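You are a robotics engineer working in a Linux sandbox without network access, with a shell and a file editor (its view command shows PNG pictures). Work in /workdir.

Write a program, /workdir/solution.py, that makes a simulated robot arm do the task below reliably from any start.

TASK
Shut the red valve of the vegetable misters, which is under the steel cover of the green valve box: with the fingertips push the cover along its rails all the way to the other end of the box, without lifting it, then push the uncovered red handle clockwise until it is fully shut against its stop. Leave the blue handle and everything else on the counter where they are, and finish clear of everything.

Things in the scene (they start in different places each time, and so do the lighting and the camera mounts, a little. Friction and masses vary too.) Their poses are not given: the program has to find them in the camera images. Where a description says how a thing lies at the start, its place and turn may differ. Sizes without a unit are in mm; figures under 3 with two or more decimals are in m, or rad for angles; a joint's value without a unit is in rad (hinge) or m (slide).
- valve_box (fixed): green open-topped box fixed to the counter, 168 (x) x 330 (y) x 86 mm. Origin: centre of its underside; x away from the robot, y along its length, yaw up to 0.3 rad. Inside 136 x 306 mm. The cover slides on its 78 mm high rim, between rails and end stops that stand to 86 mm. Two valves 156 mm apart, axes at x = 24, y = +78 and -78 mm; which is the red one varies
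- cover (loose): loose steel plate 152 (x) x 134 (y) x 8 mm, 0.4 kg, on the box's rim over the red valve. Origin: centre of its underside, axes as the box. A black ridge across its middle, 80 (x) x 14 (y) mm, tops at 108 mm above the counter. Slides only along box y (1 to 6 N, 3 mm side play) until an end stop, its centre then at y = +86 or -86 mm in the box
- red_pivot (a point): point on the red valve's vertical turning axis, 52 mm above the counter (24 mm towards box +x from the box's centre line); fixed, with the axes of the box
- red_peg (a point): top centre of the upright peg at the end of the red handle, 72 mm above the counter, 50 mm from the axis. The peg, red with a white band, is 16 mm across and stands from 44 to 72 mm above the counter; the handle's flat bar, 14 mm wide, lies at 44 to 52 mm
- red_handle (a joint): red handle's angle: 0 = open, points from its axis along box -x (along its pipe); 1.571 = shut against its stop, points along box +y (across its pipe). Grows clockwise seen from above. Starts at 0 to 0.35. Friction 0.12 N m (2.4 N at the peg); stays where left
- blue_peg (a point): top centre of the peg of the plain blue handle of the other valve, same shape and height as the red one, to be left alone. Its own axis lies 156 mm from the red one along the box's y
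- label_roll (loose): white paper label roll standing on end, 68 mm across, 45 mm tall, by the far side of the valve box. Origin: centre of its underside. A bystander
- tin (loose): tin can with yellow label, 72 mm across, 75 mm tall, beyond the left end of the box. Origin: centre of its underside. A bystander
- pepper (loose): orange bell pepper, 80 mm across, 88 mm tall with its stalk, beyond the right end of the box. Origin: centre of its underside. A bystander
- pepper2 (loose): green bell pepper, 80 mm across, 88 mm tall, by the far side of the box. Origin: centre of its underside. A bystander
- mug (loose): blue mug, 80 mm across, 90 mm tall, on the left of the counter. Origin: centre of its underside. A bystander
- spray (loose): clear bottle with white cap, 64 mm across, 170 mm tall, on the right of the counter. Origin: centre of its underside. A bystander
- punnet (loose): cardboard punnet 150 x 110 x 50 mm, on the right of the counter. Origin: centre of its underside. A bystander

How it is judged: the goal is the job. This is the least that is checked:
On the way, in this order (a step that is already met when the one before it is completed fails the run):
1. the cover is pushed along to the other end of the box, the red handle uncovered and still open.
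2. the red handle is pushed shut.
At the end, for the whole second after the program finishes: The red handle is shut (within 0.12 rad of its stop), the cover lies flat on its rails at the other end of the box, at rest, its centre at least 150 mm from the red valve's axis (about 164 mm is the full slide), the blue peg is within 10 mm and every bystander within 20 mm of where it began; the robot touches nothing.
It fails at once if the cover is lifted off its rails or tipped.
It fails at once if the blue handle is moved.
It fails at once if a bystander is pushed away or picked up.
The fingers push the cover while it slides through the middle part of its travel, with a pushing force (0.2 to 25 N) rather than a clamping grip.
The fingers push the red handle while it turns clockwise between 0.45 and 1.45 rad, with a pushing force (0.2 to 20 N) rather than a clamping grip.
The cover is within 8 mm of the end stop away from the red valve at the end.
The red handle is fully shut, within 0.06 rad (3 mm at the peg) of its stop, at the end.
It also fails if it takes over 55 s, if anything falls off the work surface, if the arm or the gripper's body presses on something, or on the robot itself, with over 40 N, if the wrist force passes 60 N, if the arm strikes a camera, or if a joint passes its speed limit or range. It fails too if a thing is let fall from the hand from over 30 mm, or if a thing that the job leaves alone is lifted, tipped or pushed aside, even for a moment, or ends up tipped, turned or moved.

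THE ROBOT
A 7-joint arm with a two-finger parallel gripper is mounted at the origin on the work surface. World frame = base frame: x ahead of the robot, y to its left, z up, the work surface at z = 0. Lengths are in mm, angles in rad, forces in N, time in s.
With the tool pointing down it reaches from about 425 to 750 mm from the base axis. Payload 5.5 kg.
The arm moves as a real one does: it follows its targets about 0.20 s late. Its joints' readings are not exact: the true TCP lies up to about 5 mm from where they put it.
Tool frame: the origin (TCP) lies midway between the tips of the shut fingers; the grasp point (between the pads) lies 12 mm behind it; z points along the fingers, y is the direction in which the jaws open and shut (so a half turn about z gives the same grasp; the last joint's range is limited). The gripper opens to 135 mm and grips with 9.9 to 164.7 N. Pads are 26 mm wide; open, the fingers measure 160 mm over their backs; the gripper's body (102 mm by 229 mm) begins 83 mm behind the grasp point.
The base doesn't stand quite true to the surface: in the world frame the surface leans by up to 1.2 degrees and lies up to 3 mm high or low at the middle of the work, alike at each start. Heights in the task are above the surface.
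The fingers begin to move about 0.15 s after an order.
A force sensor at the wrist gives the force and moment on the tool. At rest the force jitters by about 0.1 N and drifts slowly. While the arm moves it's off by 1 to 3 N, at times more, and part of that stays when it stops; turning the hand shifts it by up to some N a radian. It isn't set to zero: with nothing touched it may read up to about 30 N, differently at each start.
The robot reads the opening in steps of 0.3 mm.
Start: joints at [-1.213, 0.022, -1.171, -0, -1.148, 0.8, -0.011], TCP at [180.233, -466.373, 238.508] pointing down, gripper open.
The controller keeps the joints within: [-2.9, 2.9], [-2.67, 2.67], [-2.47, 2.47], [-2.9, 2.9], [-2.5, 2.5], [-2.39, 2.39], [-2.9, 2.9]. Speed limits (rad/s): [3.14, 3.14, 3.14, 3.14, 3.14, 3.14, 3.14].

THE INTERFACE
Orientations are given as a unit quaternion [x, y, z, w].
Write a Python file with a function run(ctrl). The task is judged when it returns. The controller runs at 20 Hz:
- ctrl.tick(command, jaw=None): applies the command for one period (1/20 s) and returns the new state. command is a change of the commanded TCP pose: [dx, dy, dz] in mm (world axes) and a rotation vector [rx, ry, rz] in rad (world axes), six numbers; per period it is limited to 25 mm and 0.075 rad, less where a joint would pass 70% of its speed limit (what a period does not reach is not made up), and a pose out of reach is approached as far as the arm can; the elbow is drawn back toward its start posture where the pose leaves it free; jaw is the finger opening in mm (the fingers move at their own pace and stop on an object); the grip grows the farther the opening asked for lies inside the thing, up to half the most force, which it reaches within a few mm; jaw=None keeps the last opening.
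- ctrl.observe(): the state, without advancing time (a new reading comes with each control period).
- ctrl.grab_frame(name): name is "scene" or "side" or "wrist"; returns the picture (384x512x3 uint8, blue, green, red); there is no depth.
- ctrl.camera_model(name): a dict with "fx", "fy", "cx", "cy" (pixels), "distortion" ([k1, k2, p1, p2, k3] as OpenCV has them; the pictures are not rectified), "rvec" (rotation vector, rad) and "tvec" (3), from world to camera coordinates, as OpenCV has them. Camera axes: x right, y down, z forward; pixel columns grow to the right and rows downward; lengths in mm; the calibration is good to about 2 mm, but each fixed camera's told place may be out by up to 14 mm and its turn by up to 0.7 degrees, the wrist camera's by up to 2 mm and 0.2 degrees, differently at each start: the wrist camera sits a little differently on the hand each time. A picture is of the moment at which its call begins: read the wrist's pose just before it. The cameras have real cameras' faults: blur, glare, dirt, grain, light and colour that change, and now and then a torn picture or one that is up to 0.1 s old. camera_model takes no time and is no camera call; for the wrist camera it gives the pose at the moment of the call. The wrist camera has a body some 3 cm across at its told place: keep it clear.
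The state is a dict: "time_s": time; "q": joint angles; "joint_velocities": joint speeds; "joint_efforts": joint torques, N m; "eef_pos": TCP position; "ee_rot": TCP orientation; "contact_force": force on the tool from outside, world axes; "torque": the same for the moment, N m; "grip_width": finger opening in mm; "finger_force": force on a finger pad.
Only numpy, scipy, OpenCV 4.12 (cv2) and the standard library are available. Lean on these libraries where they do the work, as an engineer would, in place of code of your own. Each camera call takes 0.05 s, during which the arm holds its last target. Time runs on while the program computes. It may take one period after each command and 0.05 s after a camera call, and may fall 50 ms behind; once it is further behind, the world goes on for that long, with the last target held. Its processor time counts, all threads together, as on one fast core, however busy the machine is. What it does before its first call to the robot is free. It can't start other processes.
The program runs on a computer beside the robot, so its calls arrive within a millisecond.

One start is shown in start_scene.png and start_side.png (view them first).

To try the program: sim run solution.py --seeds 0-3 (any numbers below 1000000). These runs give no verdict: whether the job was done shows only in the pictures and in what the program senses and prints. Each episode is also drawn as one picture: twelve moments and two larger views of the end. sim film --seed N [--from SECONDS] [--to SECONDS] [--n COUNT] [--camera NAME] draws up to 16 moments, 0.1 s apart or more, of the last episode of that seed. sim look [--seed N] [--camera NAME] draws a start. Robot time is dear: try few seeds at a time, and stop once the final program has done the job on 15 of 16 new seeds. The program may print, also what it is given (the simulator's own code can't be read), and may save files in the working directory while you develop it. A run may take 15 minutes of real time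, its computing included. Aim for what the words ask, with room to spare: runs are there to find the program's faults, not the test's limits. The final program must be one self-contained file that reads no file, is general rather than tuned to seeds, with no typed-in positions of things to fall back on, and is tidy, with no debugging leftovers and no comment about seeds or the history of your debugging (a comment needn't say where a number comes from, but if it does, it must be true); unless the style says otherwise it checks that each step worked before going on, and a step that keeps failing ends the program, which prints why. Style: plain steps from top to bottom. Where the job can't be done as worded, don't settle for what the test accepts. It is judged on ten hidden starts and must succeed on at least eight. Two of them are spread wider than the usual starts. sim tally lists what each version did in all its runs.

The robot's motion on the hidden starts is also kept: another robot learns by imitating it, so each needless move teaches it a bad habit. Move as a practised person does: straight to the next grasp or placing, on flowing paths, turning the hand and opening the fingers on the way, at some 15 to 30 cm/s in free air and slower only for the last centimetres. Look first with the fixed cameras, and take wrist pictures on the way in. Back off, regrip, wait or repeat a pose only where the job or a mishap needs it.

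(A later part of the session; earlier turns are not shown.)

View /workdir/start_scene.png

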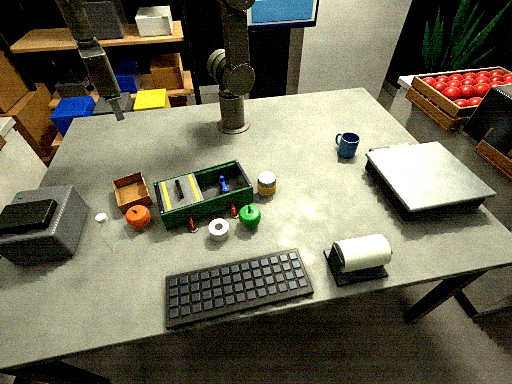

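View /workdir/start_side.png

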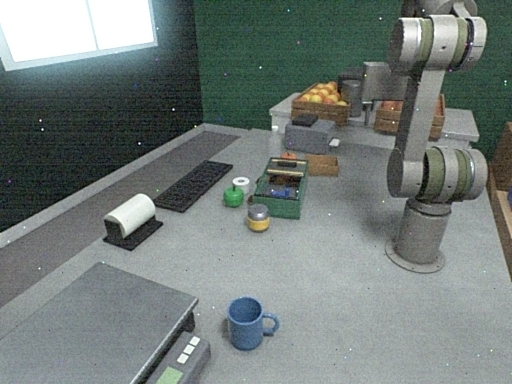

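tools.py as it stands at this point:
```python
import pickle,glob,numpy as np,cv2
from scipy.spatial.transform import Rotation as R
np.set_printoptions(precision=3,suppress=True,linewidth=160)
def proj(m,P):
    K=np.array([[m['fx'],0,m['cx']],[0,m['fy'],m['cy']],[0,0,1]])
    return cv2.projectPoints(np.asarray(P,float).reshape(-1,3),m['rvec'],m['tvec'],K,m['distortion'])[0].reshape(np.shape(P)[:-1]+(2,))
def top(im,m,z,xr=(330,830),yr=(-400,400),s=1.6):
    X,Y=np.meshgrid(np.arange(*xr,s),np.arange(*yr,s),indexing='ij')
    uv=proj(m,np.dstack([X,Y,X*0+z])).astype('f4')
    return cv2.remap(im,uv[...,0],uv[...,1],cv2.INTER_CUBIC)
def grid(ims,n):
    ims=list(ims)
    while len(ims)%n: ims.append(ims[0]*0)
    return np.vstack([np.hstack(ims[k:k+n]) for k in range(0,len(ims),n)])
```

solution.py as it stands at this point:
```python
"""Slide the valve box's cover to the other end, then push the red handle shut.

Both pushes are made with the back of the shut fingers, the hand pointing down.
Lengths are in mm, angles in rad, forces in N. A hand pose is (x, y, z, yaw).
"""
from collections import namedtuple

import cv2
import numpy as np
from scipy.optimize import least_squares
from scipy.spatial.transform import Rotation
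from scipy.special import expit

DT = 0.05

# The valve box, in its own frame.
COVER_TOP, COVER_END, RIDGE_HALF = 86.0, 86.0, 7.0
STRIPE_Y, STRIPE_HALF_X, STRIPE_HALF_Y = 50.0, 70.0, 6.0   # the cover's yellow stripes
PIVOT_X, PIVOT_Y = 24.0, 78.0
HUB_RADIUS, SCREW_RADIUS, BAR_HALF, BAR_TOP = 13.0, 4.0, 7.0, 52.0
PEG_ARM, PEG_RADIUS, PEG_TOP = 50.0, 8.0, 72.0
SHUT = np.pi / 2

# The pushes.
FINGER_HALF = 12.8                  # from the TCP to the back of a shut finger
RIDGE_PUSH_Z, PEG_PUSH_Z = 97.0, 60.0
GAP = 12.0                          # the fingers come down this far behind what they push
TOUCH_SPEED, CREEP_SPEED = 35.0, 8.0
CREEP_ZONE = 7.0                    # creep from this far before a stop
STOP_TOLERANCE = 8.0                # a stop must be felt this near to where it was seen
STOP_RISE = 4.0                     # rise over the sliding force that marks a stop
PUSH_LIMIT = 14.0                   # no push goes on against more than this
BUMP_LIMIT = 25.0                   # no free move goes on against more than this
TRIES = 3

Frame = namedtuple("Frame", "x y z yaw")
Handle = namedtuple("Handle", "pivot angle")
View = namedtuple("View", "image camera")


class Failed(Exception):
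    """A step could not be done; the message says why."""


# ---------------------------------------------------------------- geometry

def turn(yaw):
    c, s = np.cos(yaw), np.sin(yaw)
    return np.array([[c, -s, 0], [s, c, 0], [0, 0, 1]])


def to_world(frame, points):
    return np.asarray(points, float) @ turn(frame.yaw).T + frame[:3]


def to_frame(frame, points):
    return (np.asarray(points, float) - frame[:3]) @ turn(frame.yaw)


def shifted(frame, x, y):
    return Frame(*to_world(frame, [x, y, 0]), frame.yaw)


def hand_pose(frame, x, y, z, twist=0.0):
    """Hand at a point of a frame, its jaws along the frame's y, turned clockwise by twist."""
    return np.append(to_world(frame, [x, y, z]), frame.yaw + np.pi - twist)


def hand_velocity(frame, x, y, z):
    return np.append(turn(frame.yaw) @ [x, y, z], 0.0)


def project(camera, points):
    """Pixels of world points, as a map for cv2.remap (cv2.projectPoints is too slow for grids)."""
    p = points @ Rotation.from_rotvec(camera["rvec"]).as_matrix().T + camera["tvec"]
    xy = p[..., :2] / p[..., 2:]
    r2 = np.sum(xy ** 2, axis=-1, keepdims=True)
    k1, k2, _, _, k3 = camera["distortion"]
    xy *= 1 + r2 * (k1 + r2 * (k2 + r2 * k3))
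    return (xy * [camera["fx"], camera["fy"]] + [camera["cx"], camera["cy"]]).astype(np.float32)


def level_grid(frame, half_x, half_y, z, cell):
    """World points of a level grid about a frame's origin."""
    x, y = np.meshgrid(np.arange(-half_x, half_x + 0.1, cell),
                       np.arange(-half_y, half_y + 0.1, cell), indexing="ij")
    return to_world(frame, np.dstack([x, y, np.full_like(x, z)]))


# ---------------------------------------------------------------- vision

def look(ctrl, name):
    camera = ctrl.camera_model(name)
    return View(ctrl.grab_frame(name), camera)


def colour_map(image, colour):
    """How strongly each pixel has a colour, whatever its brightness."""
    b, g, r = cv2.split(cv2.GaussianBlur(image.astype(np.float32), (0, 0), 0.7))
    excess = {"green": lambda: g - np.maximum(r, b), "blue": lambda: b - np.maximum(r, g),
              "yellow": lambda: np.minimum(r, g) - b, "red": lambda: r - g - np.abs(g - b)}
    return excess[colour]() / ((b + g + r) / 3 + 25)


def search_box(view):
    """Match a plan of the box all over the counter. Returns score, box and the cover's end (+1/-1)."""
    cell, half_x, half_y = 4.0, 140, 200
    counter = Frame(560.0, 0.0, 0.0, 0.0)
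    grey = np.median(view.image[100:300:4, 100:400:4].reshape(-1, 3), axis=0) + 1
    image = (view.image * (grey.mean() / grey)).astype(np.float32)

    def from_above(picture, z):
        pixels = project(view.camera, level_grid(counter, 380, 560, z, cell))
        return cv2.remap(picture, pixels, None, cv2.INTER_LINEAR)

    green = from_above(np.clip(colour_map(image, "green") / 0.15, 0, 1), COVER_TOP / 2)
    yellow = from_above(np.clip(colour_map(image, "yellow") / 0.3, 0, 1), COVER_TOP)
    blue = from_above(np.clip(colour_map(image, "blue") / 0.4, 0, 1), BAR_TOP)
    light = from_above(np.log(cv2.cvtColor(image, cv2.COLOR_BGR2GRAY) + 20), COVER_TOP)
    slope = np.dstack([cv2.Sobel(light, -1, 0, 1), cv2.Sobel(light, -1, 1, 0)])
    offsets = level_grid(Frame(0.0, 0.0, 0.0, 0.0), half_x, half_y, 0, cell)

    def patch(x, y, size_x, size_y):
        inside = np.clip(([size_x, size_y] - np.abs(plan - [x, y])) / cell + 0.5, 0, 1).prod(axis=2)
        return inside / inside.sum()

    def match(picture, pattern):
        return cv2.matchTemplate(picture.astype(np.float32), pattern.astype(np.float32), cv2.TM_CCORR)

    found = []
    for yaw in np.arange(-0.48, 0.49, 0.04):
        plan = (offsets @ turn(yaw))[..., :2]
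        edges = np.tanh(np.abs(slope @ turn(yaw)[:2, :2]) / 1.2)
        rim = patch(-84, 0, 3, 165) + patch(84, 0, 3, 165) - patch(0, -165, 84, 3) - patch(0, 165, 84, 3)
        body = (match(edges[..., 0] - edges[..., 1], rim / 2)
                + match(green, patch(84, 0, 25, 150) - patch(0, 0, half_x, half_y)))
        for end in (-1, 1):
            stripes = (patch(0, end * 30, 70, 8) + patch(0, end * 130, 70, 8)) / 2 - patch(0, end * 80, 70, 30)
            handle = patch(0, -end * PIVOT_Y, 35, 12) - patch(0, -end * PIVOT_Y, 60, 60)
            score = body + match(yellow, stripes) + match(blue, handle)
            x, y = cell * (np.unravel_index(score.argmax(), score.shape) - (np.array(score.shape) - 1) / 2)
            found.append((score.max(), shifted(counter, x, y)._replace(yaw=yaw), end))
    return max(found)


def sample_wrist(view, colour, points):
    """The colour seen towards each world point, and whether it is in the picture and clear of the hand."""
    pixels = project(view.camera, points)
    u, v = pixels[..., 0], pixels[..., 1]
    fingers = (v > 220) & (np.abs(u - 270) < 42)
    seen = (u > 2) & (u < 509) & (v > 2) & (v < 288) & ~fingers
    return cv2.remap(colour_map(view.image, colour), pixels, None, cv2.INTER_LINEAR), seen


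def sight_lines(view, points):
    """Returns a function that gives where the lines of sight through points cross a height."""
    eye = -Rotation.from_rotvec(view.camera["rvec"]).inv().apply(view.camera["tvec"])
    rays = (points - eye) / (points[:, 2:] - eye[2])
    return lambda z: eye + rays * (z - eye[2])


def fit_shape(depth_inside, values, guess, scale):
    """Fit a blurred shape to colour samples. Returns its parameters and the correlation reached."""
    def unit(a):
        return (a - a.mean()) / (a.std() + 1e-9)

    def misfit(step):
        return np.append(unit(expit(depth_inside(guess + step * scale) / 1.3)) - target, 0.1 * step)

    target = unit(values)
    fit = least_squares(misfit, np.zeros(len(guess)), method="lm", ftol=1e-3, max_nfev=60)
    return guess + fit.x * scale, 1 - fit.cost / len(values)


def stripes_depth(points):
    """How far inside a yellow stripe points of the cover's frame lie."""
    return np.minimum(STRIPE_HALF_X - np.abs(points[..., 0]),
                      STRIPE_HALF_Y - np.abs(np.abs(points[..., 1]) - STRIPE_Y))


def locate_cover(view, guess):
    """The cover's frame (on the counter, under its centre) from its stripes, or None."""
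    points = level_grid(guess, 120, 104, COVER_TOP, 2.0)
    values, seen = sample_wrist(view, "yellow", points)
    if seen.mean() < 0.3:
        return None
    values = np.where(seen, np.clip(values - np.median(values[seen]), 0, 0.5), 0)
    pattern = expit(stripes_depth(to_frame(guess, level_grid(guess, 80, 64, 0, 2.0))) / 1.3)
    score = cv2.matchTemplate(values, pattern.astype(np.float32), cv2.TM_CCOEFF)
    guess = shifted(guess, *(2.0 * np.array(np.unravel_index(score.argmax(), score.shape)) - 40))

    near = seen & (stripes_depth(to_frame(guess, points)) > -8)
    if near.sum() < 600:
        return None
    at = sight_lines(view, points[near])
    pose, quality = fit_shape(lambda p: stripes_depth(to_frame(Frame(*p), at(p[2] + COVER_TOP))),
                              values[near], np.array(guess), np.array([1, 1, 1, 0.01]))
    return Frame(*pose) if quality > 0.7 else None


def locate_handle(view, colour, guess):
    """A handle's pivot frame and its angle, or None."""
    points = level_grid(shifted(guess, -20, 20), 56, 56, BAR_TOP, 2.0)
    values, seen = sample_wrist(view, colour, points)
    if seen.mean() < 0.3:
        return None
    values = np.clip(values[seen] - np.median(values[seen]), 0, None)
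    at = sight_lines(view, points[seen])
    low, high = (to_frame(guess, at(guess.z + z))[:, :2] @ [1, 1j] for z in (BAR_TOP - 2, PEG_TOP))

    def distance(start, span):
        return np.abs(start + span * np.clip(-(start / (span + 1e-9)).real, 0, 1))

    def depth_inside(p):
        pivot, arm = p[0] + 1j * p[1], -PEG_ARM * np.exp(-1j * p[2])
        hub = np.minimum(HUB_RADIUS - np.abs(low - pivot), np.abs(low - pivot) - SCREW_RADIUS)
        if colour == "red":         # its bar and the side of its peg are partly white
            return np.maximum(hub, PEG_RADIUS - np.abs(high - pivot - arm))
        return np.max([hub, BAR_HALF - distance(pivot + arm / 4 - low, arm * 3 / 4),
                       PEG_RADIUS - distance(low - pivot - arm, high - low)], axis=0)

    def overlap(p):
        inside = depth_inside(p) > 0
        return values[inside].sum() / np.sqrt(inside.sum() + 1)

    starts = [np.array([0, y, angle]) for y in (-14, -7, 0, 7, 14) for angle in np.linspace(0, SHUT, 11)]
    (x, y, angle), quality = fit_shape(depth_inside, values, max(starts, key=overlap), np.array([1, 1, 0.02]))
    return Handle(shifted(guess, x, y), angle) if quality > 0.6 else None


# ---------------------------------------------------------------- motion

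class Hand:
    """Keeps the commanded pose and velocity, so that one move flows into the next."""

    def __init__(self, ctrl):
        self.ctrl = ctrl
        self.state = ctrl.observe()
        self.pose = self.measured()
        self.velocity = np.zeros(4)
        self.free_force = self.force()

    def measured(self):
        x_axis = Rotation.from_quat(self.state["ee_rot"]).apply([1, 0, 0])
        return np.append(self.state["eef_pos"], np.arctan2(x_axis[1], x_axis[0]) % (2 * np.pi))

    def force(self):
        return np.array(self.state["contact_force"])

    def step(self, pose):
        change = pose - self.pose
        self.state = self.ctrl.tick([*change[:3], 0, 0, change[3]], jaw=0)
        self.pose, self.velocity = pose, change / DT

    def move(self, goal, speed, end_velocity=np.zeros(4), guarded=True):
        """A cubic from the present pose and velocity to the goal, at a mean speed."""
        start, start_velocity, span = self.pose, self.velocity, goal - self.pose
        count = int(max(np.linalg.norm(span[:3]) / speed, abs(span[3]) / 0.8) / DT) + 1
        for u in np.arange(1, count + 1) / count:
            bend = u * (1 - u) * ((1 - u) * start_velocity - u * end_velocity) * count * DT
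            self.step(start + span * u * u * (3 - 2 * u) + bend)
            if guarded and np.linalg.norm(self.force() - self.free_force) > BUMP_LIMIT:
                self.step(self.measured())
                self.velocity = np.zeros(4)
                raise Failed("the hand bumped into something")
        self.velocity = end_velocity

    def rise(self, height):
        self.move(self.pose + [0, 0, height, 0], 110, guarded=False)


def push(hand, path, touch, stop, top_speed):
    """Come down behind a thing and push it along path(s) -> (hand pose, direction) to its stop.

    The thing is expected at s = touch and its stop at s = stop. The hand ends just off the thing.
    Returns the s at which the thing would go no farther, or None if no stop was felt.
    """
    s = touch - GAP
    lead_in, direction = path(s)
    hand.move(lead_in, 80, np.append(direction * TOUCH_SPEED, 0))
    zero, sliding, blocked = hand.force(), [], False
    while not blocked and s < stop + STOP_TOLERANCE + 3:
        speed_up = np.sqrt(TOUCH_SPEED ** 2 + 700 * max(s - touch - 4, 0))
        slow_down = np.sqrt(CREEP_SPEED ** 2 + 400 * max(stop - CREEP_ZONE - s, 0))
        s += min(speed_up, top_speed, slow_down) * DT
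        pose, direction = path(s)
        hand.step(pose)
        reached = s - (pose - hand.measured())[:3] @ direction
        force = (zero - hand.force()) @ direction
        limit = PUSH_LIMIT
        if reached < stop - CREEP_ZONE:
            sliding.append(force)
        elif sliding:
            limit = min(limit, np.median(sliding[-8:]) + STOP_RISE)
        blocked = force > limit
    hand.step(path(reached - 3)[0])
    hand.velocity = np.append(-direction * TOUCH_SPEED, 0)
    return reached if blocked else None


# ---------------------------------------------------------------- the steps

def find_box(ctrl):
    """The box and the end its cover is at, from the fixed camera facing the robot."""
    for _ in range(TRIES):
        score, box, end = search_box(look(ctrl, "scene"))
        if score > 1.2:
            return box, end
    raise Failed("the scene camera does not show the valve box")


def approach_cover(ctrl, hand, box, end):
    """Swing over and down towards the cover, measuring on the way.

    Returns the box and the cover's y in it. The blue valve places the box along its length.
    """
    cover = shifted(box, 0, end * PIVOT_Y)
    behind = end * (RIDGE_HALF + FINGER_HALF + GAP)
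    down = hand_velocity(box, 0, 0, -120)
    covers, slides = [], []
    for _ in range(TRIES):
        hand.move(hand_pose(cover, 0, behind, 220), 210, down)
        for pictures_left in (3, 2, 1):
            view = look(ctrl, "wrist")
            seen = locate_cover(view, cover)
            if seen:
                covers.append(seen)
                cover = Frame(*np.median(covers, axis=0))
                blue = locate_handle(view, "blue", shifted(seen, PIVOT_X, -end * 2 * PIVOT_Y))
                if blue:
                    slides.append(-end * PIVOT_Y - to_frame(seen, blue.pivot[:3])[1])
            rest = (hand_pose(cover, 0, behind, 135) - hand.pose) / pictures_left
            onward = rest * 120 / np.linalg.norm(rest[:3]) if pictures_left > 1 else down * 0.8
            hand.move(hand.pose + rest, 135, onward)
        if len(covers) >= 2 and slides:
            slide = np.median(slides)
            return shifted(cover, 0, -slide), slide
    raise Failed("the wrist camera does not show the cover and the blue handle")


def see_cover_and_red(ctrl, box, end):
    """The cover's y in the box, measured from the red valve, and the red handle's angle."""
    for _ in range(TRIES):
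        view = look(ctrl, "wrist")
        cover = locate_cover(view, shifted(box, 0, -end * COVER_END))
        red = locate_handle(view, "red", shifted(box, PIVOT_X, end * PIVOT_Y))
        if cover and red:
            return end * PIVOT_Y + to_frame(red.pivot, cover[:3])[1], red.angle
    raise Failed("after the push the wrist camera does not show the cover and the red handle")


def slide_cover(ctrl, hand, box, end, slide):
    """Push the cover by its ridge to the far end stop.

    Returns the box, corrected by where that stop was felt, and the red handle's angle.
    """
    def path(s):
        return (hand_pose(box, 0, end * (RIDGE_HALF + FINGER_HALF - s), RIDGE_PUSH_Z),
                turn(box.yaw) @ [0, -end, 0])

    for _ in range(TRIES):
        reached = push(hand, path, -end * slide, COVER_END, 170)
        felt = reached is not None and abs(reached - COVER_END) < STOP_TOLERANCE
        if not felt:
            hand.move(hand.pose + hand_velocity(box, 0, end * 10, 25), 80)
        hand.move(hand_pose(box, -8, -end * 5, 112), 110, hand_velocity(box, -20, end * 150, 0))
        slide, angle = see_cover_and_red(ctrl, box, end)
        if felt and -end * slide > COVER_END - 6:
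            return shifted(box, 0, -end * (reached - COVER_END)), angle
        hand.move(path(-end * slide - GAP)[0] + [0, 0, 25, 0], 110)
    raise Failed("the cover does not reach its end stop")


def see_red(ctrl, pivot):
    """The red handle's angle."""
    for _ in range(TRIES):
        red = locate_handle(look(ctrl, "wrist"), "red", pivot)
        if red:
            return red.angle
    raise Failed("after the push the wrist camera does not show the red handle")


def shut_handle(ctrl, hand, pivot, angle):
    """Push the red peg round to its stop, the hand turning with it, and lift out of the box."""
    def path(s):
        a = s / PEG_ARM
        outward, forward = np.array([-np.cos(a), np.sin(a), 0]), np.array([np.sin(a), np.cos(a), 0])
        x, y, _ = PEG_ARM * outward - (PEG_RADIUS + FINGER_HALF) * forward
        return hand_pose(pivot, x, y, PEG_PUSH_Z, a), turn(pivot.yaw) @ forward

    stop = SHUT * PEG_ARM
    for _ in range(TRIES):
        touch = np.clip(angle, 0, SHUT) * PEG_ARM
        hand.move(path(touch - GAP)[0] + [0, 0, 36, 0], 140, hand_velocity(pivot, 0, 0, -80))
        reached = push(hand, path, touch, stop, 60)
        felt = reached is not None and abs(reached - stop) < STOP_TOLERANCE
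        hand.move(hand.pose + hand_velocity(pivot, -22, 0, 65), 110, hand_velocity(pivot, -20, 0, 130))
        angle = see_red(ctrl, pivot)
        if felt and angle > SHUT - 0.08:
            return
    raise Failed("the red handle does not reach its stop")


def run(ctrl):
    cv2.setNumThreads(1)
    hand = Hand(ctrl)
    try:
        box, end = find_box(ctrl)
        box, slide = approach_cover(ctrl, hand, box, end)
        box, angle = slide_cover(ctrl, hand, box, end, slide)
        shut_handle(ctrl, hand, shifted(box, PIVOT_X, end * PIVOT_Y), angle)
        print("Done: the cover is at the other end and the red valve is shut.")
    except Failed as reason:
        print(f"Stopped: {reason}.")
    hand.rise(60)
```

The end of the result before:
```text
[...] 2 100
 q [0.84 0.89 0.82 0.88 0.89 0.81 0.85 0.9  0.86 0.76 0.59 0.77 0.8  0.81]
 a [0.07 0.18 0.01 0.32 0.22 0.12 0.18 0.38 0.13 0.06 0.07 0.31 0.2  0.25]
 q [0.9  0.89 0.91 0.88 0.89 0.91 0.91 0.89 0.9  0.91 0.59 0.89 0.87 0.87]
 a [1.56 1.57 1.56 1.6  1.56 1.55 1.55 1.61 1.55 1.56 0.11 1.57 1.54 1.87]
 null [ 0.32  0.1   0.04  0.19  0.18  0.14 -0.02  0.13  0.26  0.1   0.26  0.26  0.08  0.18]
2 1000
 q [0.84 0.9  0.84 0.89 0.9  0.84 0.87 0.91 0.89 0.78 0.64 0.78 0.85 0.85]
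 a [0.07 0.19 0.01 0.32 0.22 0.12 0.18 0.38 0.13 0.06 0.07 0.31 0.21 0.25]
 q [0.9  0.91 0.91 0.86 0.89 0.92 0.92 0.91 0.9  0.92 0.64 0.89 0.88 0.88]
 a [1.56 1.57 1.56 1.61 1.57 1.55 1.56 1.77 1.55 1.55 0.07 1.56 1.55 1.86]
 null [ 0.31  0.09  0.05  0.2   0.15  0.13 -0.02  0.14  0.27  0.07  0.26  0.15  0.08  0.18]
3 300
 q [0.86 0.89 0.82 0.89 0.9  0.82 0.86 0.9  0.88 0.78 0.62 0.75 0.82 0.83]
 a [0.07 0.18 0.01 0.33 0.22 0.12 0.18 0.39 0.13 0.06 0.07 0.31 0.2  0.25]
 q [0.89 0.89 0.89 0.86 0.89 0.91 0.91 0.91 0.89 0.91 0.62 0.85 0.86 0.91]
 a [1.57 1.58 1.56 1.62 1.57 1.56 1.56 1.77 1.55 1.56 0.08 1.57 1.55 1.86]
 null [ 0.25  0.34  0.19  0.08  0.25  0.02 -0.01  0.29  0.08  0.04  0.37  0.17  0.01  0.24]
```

```bash
cd /workdir; python3 - <<'E'
s=open('solution.py').read()
def rep(a,b):
    global s
    assert s.count(a)==1,a
    s=s.replace(a,b)
def between(a,b,new):
    global s
    i=s.index(a);j=s.index(b,i);s=s[:i]+new+s[j:]
between('def colour_map','def search_box','''def colour_map(image, colour):
    """How strongly each pixel has a colour."""
    b, g, r = cv2.split(cv2.GaussianBlur(image.astype(np.float32), (0, 0), 0.7))
    if colour == "red":     # not scaled by brightness, which would favour the dark copper pipe
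        return (r - g - 1.5 * np.abs(g - b)) / 255
    excess = {"green": g - np.maximum(r, b), "blue": b - np.maximum(r, g), "yellow": np.minimum(r, g) - b}
    return excess[colour] / ((b + g + r) / 3 + 25)


''')
rep('if quality > 0.6 else','if quality > 0.55 else')
rep('if quality > 0.7 else','if quality > 0.65 else')
rep('SHUT = np.pi / 2\n','MOST_START_ANGLE, SHUT = 0.35, np.pi / 2\n')
rep('''        score, box, end = search_box(look(ctrl, "scene"))
''','''        views = [look(ctrl, "scene") for _ in range(3)]
        image = np.median([view.image for view in views], axis=0)   # drops a torn picture
        score, box, end = search_box(View(image, views[0].camera))
''')
rep('''    for _ in range(TRIES):
        hand.move(hand_pose(cover, 0, behind, 220), 210, down)
''','''    for attempt in range(TRIES):
        aside = -end * 50 * attempt     # a second try looks from elsewhere, out of any glare
        hand.move(hand_pose(cover, 0, behind + aside, 220), 210, down)
''')
between('def see_cover_and_red','def slide_cover','')
between('        slide, angle = see_cover','def shut_handle','''
        view = look(ctrl, "wrist")
        cover = locate_cover(view, shifted(box, 0, -end * (reached if reached is not None else COVER_END)))
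        red = locate_handle(view, "red", shifted(box, PIVOT_X, end * PIVOT_Y))
        seen_short = cover and red and abs(to_frame(red.pivot, cover[:3])[1]) < PIVOT_Y + COVER_END - 6
        if felt and not seen_short:
            # If the handle's angle can't be read, the next push starts behind its whole travel.
            angle = np.clip(red.angle, 0, MOST_START_ANGLE) if red else 0.0
            return shifted(box, 0, -end * (reached - COVER_END)), angle
        if not cover:
            raise Failed("the cover did not reach its end stop, and the wrist camera does not show it")
        slide = to_frame(box, cover[:3])[1]
        hand.move(path(-end * slide - GAP)[0] + [0, 0, 25, 0], 110)
    raise Failed("the cover does not reach its end stop")


''')
rep('''        angle = see_red(ctrl, pivot)
        if felt and angle > SHUT - 0.08:
            return
''','''
        red = locate_handle(look(ctrl, "wrist"), "red", pivot)
        seen_short = red and red.angle < SHUT - 0.08
        if felt and not seen_short:
            return
        if red:
            angle = red.angle
''')
open('solution.py','w').write(s)
E
sed -i "/see_cover_and_red/d" rec.py; cat solution.py rec.py > dev.py; sim run dev.py --seeds 14 | grep -v -e drawn -e log
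cat dev.py > dev2.py; cat >> dev2.py <<'E'
_p=push;_n=[0]
def push(hand,path,touch,stop,v):
    _n[0]+=1
    if _n[0] in(1,3):
        _p(hand,path,touch,stop-35,v);return stop-25
    return _p(hand,path,touch,stop,v)
E
sim run dev2.py --seeds 15 | grep -v -e log
```

```text
seed 14: ran (13.92 s, 0.23 s of it while the program computed)
  peaks (forces smoothed over 0.04 s; joint_speed as a share of its limit): {'wrist_N': 11.98, 'joint_speed': 0.42}
  printed:
    S2.94 [536.0, -92.0, 0.0, 0.16] -1 | [552.84, -181.76, -1.53, 0.17] q0.97 | [-0.92, 4.44, 0.05] q0.95 | [553.11, -181.79, -6.26, 0.18] q0.97 | [-0.7, 4.32, 0.04] q0.94 | [552.63, -181.36, -1.99, 0.18] q0.97 | [-0.12, 4.35, 0.03] q0.94 | 
    PUSH touch -82.3 stop -1.0 | [523.6, -16.46, -3.15, 0.17] q0.98 | [-1.71, -1.72, 0.07] q0.64 | 
    PUSH touch 3.6 stop -2.6 | [-1.95, -3.71, 1.56] q0.89 | Done: the cover is at the other end and the red valve is shut.
1 run
seed 15: ran (21.66 s, 0.21 s of it while the program computed)
  peaks (forces smoothed over 0.04 s; joint_speed as a share of its limit): {'wrist_N': 10.01, 'joint_speed': 0.4}
  printed:
    S2.89 [472.0, -76.0, 0.0, 0.08] 1 | [473.25, -1.84, -7.08, 0.08] q0.93 | [-0.05, 4.65, 0.17] q0.85 | [464.42, -8.2, -2.68, 0.07] q0.90 | [-0.25, 4.01, 0.18] q0.83 | [464.22, -8.11, -2.07, 0.07] q0.89 | [0.06, 3.59, 0.19] q0.86 | 
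    PUSH touch -74.0 stop None | [472.74, -145.61, 1.21, 0.07] q0.77 | [0.19, 4.32, 0.2] q0.77 | 
    PUSH touch 63.8 stop -4.4 | [475.66, -165.46, 1.29, 0.07] q0.78 | [0.39, 4.65, 0.2] q0.79 | 
    PUSH touch 10.2 stop None | [-3.17, -3.28, 1.14] q0.86 | 
    PUSH touch 57.1 stop -2.1 | [-1.43, -3.98, 1.55] q0.66 | Done: the cover is at the other end and the red valve is shut.
seed 15 drawn, picture: /workdir/pics/film_38_15.png
1 run
```

```bash
cd /workdir; sed -i 's/^CREEP_ZONE = 7.0/CREEP_ZONE = 8.0/' solution.py; python3 - <<'E'
s=open('solution.py').read()
s=s.replace('''def hand_velocity(frame, x, y, z):
''','''def hand_vector(frame, x, y, z):
    """A shift or a velocity of the hand, given along a frame's axes."""
''').replace('hand_velocity','hand_vector')
s=s.replace('''    def distance(start, span):
''','''    def distance(start, span):
        """From the origin to a line segment; level points are complex numbers here."""
''')
s=s.replace('''        plan = (offsets @ turn(yaw))[..., :2]
''','''        # The pattern: the rim's edges, the green wall facing the camera, the stripes, the blue handle.
        plan = (offsets @ turn(yaw))[..., :2]
''')
s=s.replace("# The pushes.\n","# The pushes (speeds in mm/s).\n")
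open('solution.py','w').write(s)
E
sed -n '225,$p' solution.py; sim run solution.py --seeds 100-115 | tee final.txt | grep -v printed
```

```text

    def overlap(p):
        inside = depth_inside(p) > 0
        return values[inside].sum() / np.sqrt(inside.sum() + 1)

    starts = [np.array([0, y, angle]) for y in (-14, -7, 0, 7, 14) for angle in np.linspace(0, SHUT, 11)]
    (x, y, angle), quality = fit_shape(depth_inside, values, max(starts, key=overlap), np.array([1, 1, 0.02]))
    return Handle(shifted(guess, x, y), angle) if quality > 0.55 else None


# ---------------------------------------------------------------- motion

class Hand:
    """Keeps the commanded pose and velocity, so that one move flows into the next."""

    def __init__(self, ctrl):
        self.ctrl = ctrl
        self.state = ctrl.observe()
        self.pose = self.measured()
        self.velocity = np.zeros(4)
        self.free_force = self.force()

    def measured(self):
        x_axis = Rotation.from_quat(self.state["ee_rot"]).apply([1, 0, 0])
        return np.append(self.state["eef_pos"], np.arctan2(x_axis[1], x_axis[0]) % (2 * np.pi))

    def force(self):
        return np.array(self.state["contact_force"])

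    def step(self, pose):
        change = pose - self.pose
        self.state = self.ctrl.tick([*change[:3], 0, 0, change[3]], jaw=0)
        self.pose, self.velocity = pose, change / DT

    def move(self, goal, speed, end_velocity=np.zeros(4), guarded=True):
        """A cubic from the present pose and velocity to the goal, at a mean speed."""
        start, start_velocity, span = self.pose, self.velocity, goal - self.pose
        count = int(max(np.linalg.norm(span[:3]) / speed, abs(span[3]) / 0.8) / DT) + 1
        for u in np.arange(1, count + 1) / count:
            bend = u * (1 - u) * ((1 - u) * start_velocity - u * end_velocity) * count * DT
            self.step(start + span * u * u * (3 - 2 * u) + bend)
            if guarded and np.linalg.norm(self.force() - self.free_force) > BUMP_LIMIT:
                self.step(self.measured())
                self.velocity = np.zeros(4)
                raise Failed("the hand bumped into something")
        self.velocity = end_velocity

    def rise(self, height):
        self.move(self.pose + [0, 0, height, 0], 110, guarded=False)


def push(hand, path, touch, stop, top_speed):
    """Come down behind a thing and push it along path(s) -> (hand pose, direction) to its stop.

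    The thing is expected at s = touch and its stop at s = stop. The hand ends just off the thing.
    Returns the s at which the thing would go no farther, or None if no stop was felt.
    """
    s = touch - GAP
    lead_in, direction = path(s)
    hand.move(lead_in, 80, np.append(direction * TOUCH_SPEED, 0))
    zero, sliding, blocked = hand.force(), [], False
    while not blocked and s < stop + STOP_TOLERANCE + 3:
        speed_up = np.sqrt(TOUCH_SPEED ** 2 + 700 * max(s - touch - 4, 0))
        slow_down = np.sqrt(CREEP_SPEED ** 2 + 400 * max(stop - CREEP_ZONE - s, 0))
        s += min(speed_up, top_speed, slow_down) * DT
        pose, direction = path(s)
        hand.step(pose)
        reached = s - (pose - hand.measured())[:3] @ direction
        force = (zero - hand.force()) @ direction
        limit = PUSH_LIMIT
        if reached < stop - CREEP_ZONE:
            sliding.append(force)
        elif sliding:
            limit = min(limit, np.median(sliding[-8:]) + STOP_RISE)
        blocked = force > limit
    hand.step(path(reached - 3)[0])
    hand.velocity = np.append(-direction * TOUCH_SPEED, 0)
    return reached if blocked else None


# ---------------------------------------------------------------- the steps

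def find_box(ctrl):
    """The box and the end its cover is at, from the fixed camera facing the robot."""
    for _ in range(TRIES):
        views = [look(ctrl, "scene") for _ in range(3)]
        image = np.median([view.image for view in views], axis=0)   # drops a torn picture
        score, box, end = search_box(View(image, views[0].camera))
        if score > 1.2:
            return box, end
    raise Failed("the scene camera does not show the valve box")


def approach_cover(ctrl, hand, box, end):
    """Swing over and down towards the cover, measuring on the way.

    Returns the box and the cover's y in it. The blue valve places the box along its length.
    """
    cover = shifted(box, 0, end * PIVOT_Y)
    behind = end * (RIDGE_HALF + FINGER_HALF + GAP)
    down = hand_vector(box, 0, 0, -120)
    covers, slides = [], []
    for attempt in range(TRIES):
        aside = -end * 50 * attempt     # a second try looks from elsewhere, out of any glare
        hand.move(hand_pose(cover, 0, behind + aside, 220), 210, down)
        for pictures_left in (3, 2, 1):
            view = look(ctrl, "wrist")
            seen = locate_cover(view, cover)
            if seen:
                covers.append(seen)
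                cover = Frame(*np.median(covers, axis=0))
                blue = locate_handle(view, "blue", shifted(seen, PIVOT_X, -end * 2 * PIVOT_Y))
                if blue:
                    slides.append(-end * PIVOT_Y - to_frame(seen, blue.pivot[:3])[1])
            rest = (hand_pose(cover, 0, behind, 135) - hand.pose) / pictures_left
            onward = rest * 120 / np.linalg.norm(rest[:3]) if pictures_left > 1 else down * 0.8
            hand.move(hand.pose + rest, 135, onward)
        if len(covers) >= 2 and slides:
            slide = np.median(slides)
            return shifted(cover, 0, -slide), slide
    raise Failed("the wrist camera does not show the cover and the blue handle")


def slide_cover(ctrl, hand, box, end, slide):
    """Push the cover by its ridge to the far end stop.

    Returns the box, corrected by where that stop was felt, and the red handle's angle.
    """
    def path(s):
        return (hand_pose(box, 0, end * (RIDGE_HALF + FINGER_HALF - s), RIDGE_PUSH_Z),
                turn(box.yaw) @ [0, -end, 0])

    for _ in range(TRIES):
        reached = push(hand, path, -end * slide, COVER_END, 170)
        felt = reached is not None and abs(reached - COVER_END) < STOP_TOLERANCE
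        if not felt:
            hand.move(hand.pose + hand_vector(box, 0, end * 10, 25), 80)
        hand.move(hand_pose(box, -8, -end * 5, 112), 110, hand_vector(box, -20, end * 150, 0))

        view = look(ctrl, "wrist")
        cover = locate_cover(view, shifted(box, 0, -end * (reached if reached is not None else COVER_END)))
        red = locate_handle(view, "red", shifted(box, PIVOT_X, end * PIVOT_Y))
        seen_short = cover and red and abs(to_frame(red.pivot, cover[:3])[1]) < PIVOT_Y + COVER_END - 6
        if felt and not seen_short:
            # If the handle's angle can't be read, the next push starts behind its whole travel.
            angle = np.clip(red.angle, 0, MOST_START_ANGLE) if red else 0.0
            return shifted(box, 0, -end * (reached - COVER_END)), angle
        if not cover:
            raise Failed("the cover did not reach its end stop, and the wrist camera does not show it")
        slide = to_frame(box, cover[:3])[1]
        hand.move(path(-end * slide - GAP)[0] + [0, 0, 25, 0], 110)
    raise Failed("the cover does not reach its end stop")


def shut_handle(ctrl, hand, pivot, angle):
    """Push the red peg round to its stop, the hand turning with it, and lift out of the box."""
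    def path(s):
        a = s / PEG_ARM
        outward, forward = np.array([-np.cos(a), np.sin(a), 0]), np.array([np.sin(a), np.cos(a), 0])
        x, y, _ = PEG_ARM * outward - (PEG_RADIUS + FINGER_HALF) * forward
        return hand_pose(pivot, x, y, PEG_PUSH_Z, a), turn(pivot.yaw) @ forward

    stop = SHUT * PEG_ARM
    for _ in range(TRIES):
        touch = np.clip(angle, 0, SHUT) * PEG_ARM
        hand.move(path(touch - GAP)[0] + [0, 0, 36, 0], 140, hand_vector(pivot, 0, 0, -80))
        reached = push(hand, path, touch, stop, 60)
        felt = reached is not None and abs(reached - stop) < STOP_TOLERANCE
        hand.move(hand.pose + hand_vector(pivot, -22, 0, 65), 110, hand_vector(pivot, -20, 0, 130))

        red = locate_handle(look(ctrl, "wrist"), "red", pivot)
        seen_short = red and red.angle < SHUT - 0.08
        if felt and not seen_short:
            return
        if red:
            angle = red.angle
    raise Failed("the red handle does not reach its stop")


def run(ctrl):
    cv2.setNumThreads(1)
    hand = Hand(ctrl)
    try:
        box, end = find_box(ctrl)
        box, slide = approach_cover(ctrl, hand, box, end)
        box, angle = slide_cover(ctrl, hand, box, end, slide)
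        shut_handle(ctrl, hand, shifted(box, PIVOT_X, end * PIVOT_Y), angle)
        print("Done: the cover is at the other end and the red valve is shut.")
    except Failed as reason:
        print(f"Stopped: {reason}.")
    hand.rise(60)
seed 100: ran (14.93 s, 0.23 s of it while the program computed)
  peaks (forces smoothed over 0.04 s; joint_speed as a share of its limit): {'wrist_N': 11.12, 'joint_speed': 0.42}
    Done: the cover is at the other end and the red valve is shut.
seed 101: ran (14.22 s, 0.23 s of it while the program computed)
  peaks (forces smoothed over 0.04 s; joint_speed as a share of its limit): {'wrist_N': 8.9, 'joint_speed': 0.42}
    Done: the cover is at the other end and the red valve is shut.
seed 102: ran (14.57 s, 0.23 s of it while the program computed)
  peaks (forces smoothed over 0.04 s; joint_speed as a share of its limit): {'wrist_N': 10.01, 'joint_speed': 0.42}
    Done: the cover is at the other end and the red valve is shut.
seed 103: ran (13.97 s, 0.23 s of it while the program computed)
  peaks (forces smoothed over 0.04 s; joint_speed as a share of its limit): {'wrist_N': 10.87, 'joint_speed': 0.42}
    Done: the cover is at the other end and the red valve is shut.
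seed 104: ran (14.73 s, 0.23 s of it while the program computed)
  peaks (forces smoothed over 0.04 s; joint_speed as a share of its limit): {'wrist_N': 13.58, 'joint_speed': 0.42}
    Done: the cover is at the other end and the red valve is shut.
seed 105: ran (15.63 s, 0.23 s of it while the program computed)
  peaks (forces smoothed over 0.04 s; joint_speed as a share of its limit): {'wrist_N': 9.21, 'joint_speed': 0.41}
    Done: the cover is at the other end and the red valve is shut.
seed 106: ran (14.93 s, 0.23 s of it while the program computed)
  peaks (forces smoothed over 0.04 s; joint_speed as a share of its limit): {'wrist_N': 11.44, 'joint_speed': 0.41}
    Done: the cover is at the other end and the red valve is shut.
seed 107: ran (15.12 s, 0.22 s of it while the program computed)
  peaks (forces smoothed over 0.04 s; joint_speed as a share of its limit): {'wrist_N': 10.77, 'joint_speed': 0.42}
    Done: the cover is at the other end and the red valve is shut.
seed 108: ran (14.87 s, 0.23 s of it while the program computed)
  peaks (forces smoothed over 0.04 s; joint_speed as a share of its limit): {'wrist_N': 10.01, 'joint_speed': 0.41}
    Done: the cover is at the other end and the red valve is shut.
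seed 109: ran (16.04 s, 0.24 s of it while the program computed)
  peaks (forces smoothed over 0.04 s; joint_speed as a share of its limit): {'wrist_N': 13.65, 'joint_speed': 0.41}
    Done: the cover is at the other end and the red valve is shut.
seed 110: ran (14.17 s, 0.23 s of it while the program computed)
  peaks (forces smoothed over 0.04 s; joint_speed as a share of its limit): {'wrist_N': 13.19, 'joint_speed': 0.43}
    Done: the cover is at the other end and the red valve is shut.
seed 111: ran (14.26 s, 0.21 s of it while the program computed)
  peaks (forces smoothed over 0.04 s; joint_speed as a share of its limit): {'wrist_N': 10.67, 'joint_speed': 0.42}
    Done: the cover is at the other end and the red valve is shut.
seed 112: ran (14.92 s, 0.22 s of it while the program computed)
  peaks (forces smoothed over 0.04 s; joint_speed as a share of its limit): {'wrist_N': 12.24, 'joint_speed': 0.41}
    Done: the cover is at the other end and the red valve is shut.
seed 113: ran (14.42 s, 0.23 s of it while the program computed)
  peaks (forces smoothed over 0.04 s; joint_speed as a share of its limit): {'wrist_N': 12.23, 'joint_speed': 0.42}
    Done: the cover is at the other end and the red valve is shut.
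seed 114: ran (14.47 s, 0.23 s of it while the program computed)
  peaks (forces smoothed over 0.04 s; joint_speed as a share of its limit): {'wrist_N': 11.71, 'joint_speed': 0.42}
    Done: the cover is at the other end and the red valve is shut.
seed 115: ran (15.48 s, 0.23 s of it while the program computed)
  peaks (forces smoothed over 0.04 s; joint_speed as a share of its limit): {'wrist_N': 13.94, 'joint_speed': 0.41}
    Done: the cover is at the other end and the red valve is shut.
seed 100 drawn, picture: /workdir/pics/film_54_100.png
seed 101 drawn, picture: /workdir/pics/film_54_101.png
seed 102 drawn, picture: /workdir/pics/film_54_102.png
seed 103 drawn, picture: /workdir/pics/film_54_103.png
seed 104 drawn, picture: /workdir/pics/film_54_104.png
seed 105 drawn, picture: /workdir/pics/film_54_105.png
seed 106 drawn, picture: /workdir/pics/film_54_106.png
seed 107 drawn, picture: /workdir/pics/film_54_107.png
seed 108 drawn, picture: /workdir/pics/film_54_108.png
seed 109 drawn, picture: /workdir/pics/film_54_109.png
seed 110 drawn, picture: /workdir/pics/film_54_110.png
seed 111 drawn, picture: /workdir/pics/film_54_111.png
seed 112 drawn, picture: /workdir/pics/film_54_112.png
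seed 113 drawn, picture: /workdir/pics/film_54_113.png
seed 114 drawn, picture: /workdir/pics/film_54_114.png
seed 115 drawn, picture: /workdir/pics/film_54_115.png
16 run
```

```bash
cd /workdir; python3 -c "
from tools import *
I=[cv2.imread(f'pics/film_54_{s}.png') for s in range(100,116)]
cv2.imwrite('m.png',grid([cv2.resize(i[675:,:600],(500,375),interpolation=cv2.INTER_AREA) for i in I],4))
cv2.imwrite('w.png',grid([np.hstack([cv2.resize(a,None,fx=2,fy=2,interpolation=cv2.INTER_CUBIC) for a in (i[65:165,40:240],i[515:615,940:1140])]) for i in I],2))"; sim tally; grep -n "print\|open(" solution.py
```

View /workdir/m.png

View /workdir/w.png

```text
version 1, probe0.py: 16 runs, on seeds 1-16; peak wrist force 0 N, highest fall 0 mm, largest shift of a thing to be left alone 0 mm
version 2, probe1.py: 4 runs, on seeds 1-4; peak wrist force 2 N, highest fall 0 mm, largest shift of a thing to be left alone 0 mm
version 3, dev.py: 2 runs, on seeds 3-4; peak wrist force 17 N, highest fall 0 mm, largest shift of a thing to be left alone 0 mm
version 4, dev.py: 14 runs, on seeds 1-14; peak wrist force 14 N, highest fall 0 mm, largest shift of a thing to be left alone 0 mm
version 5, dev.py: 1 runs, on seeds 14; peak wrist force 12 N, highest fall 0 mm, largest shift of a thing to be left alone 0 mm
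version 6, dev2.py: 1 runs, on seeds 15; peak wrist force 10 N, highest fall 0 mm, largest shift of a thing to be left alone 0 mm
version 7, solution.py as it stands: 16 runs, on seeds 100-115; peak wrist force 14 N, highest fall 0 mm, largest shift of a thing to be left alone 0 mm
412:        print("Done: the cover is at the other end and the red valve is shut.")
414:        print(f"Stopped: {reason}.")
```

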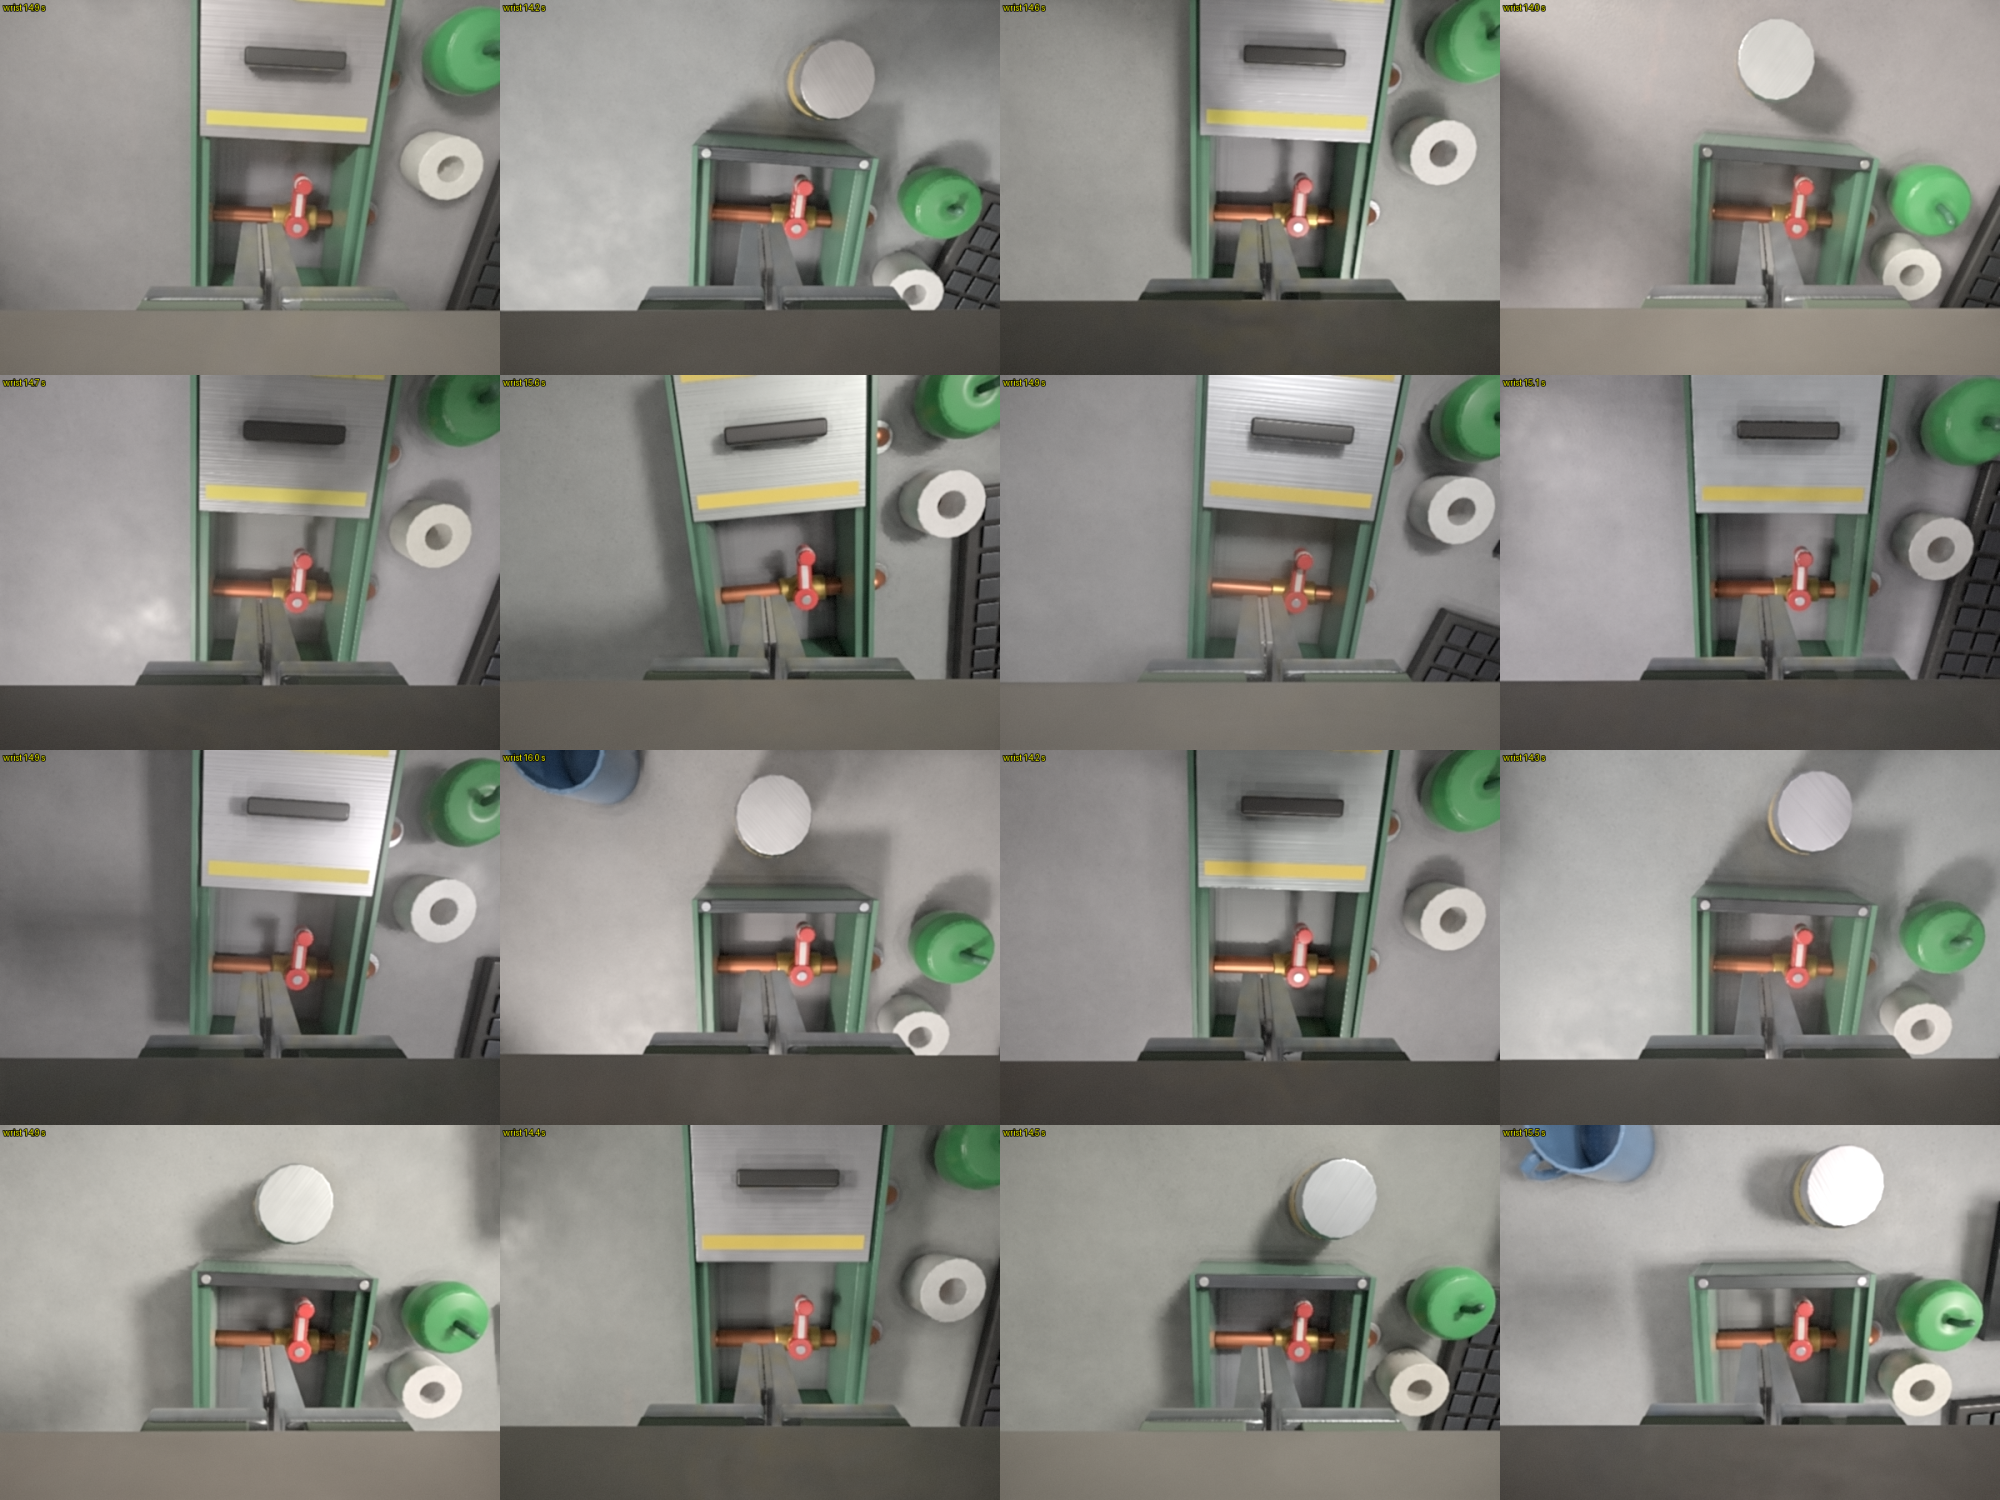

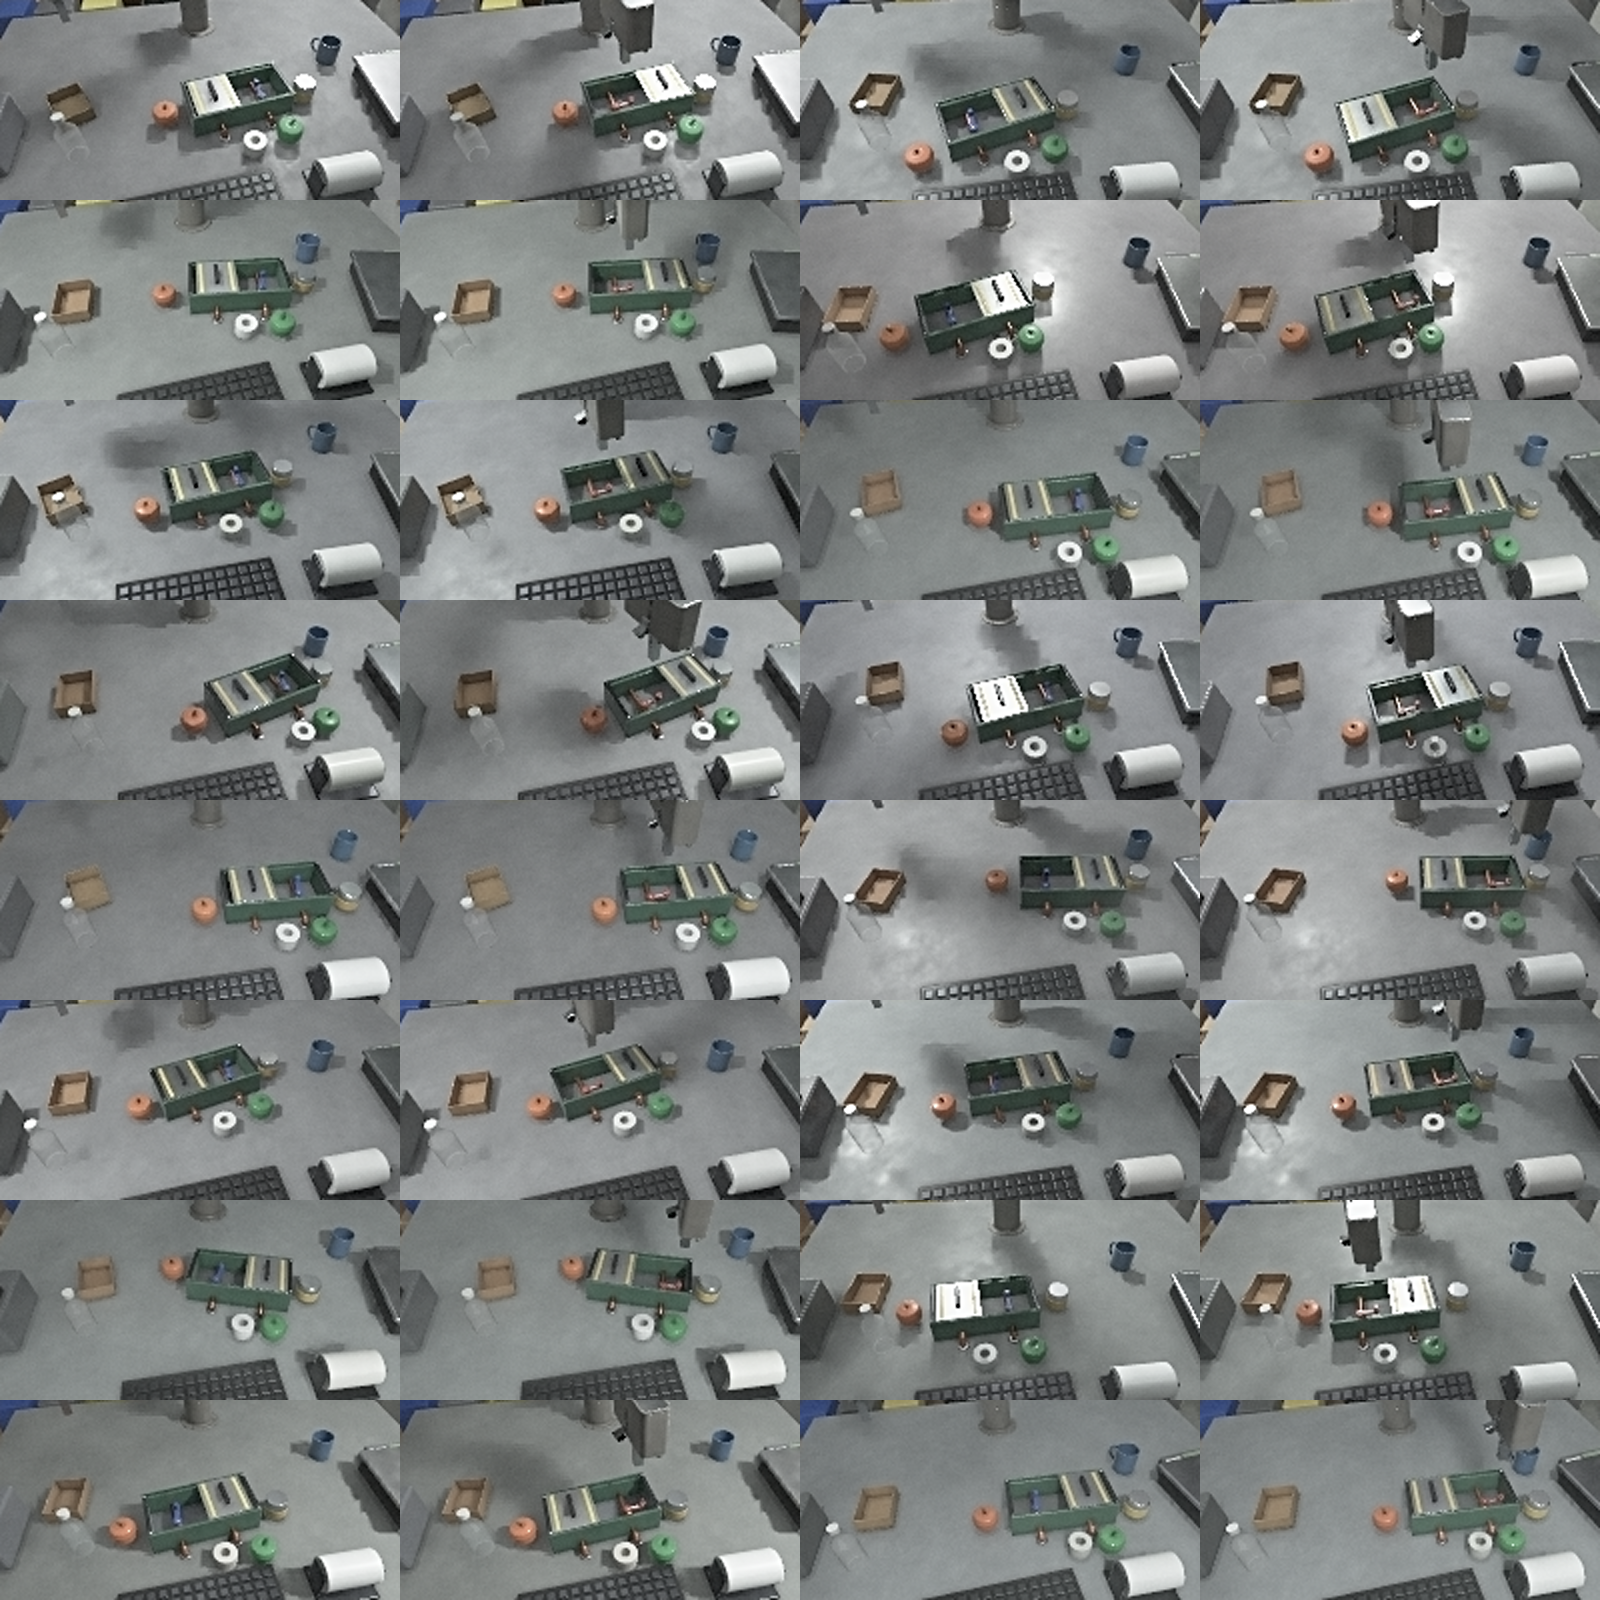

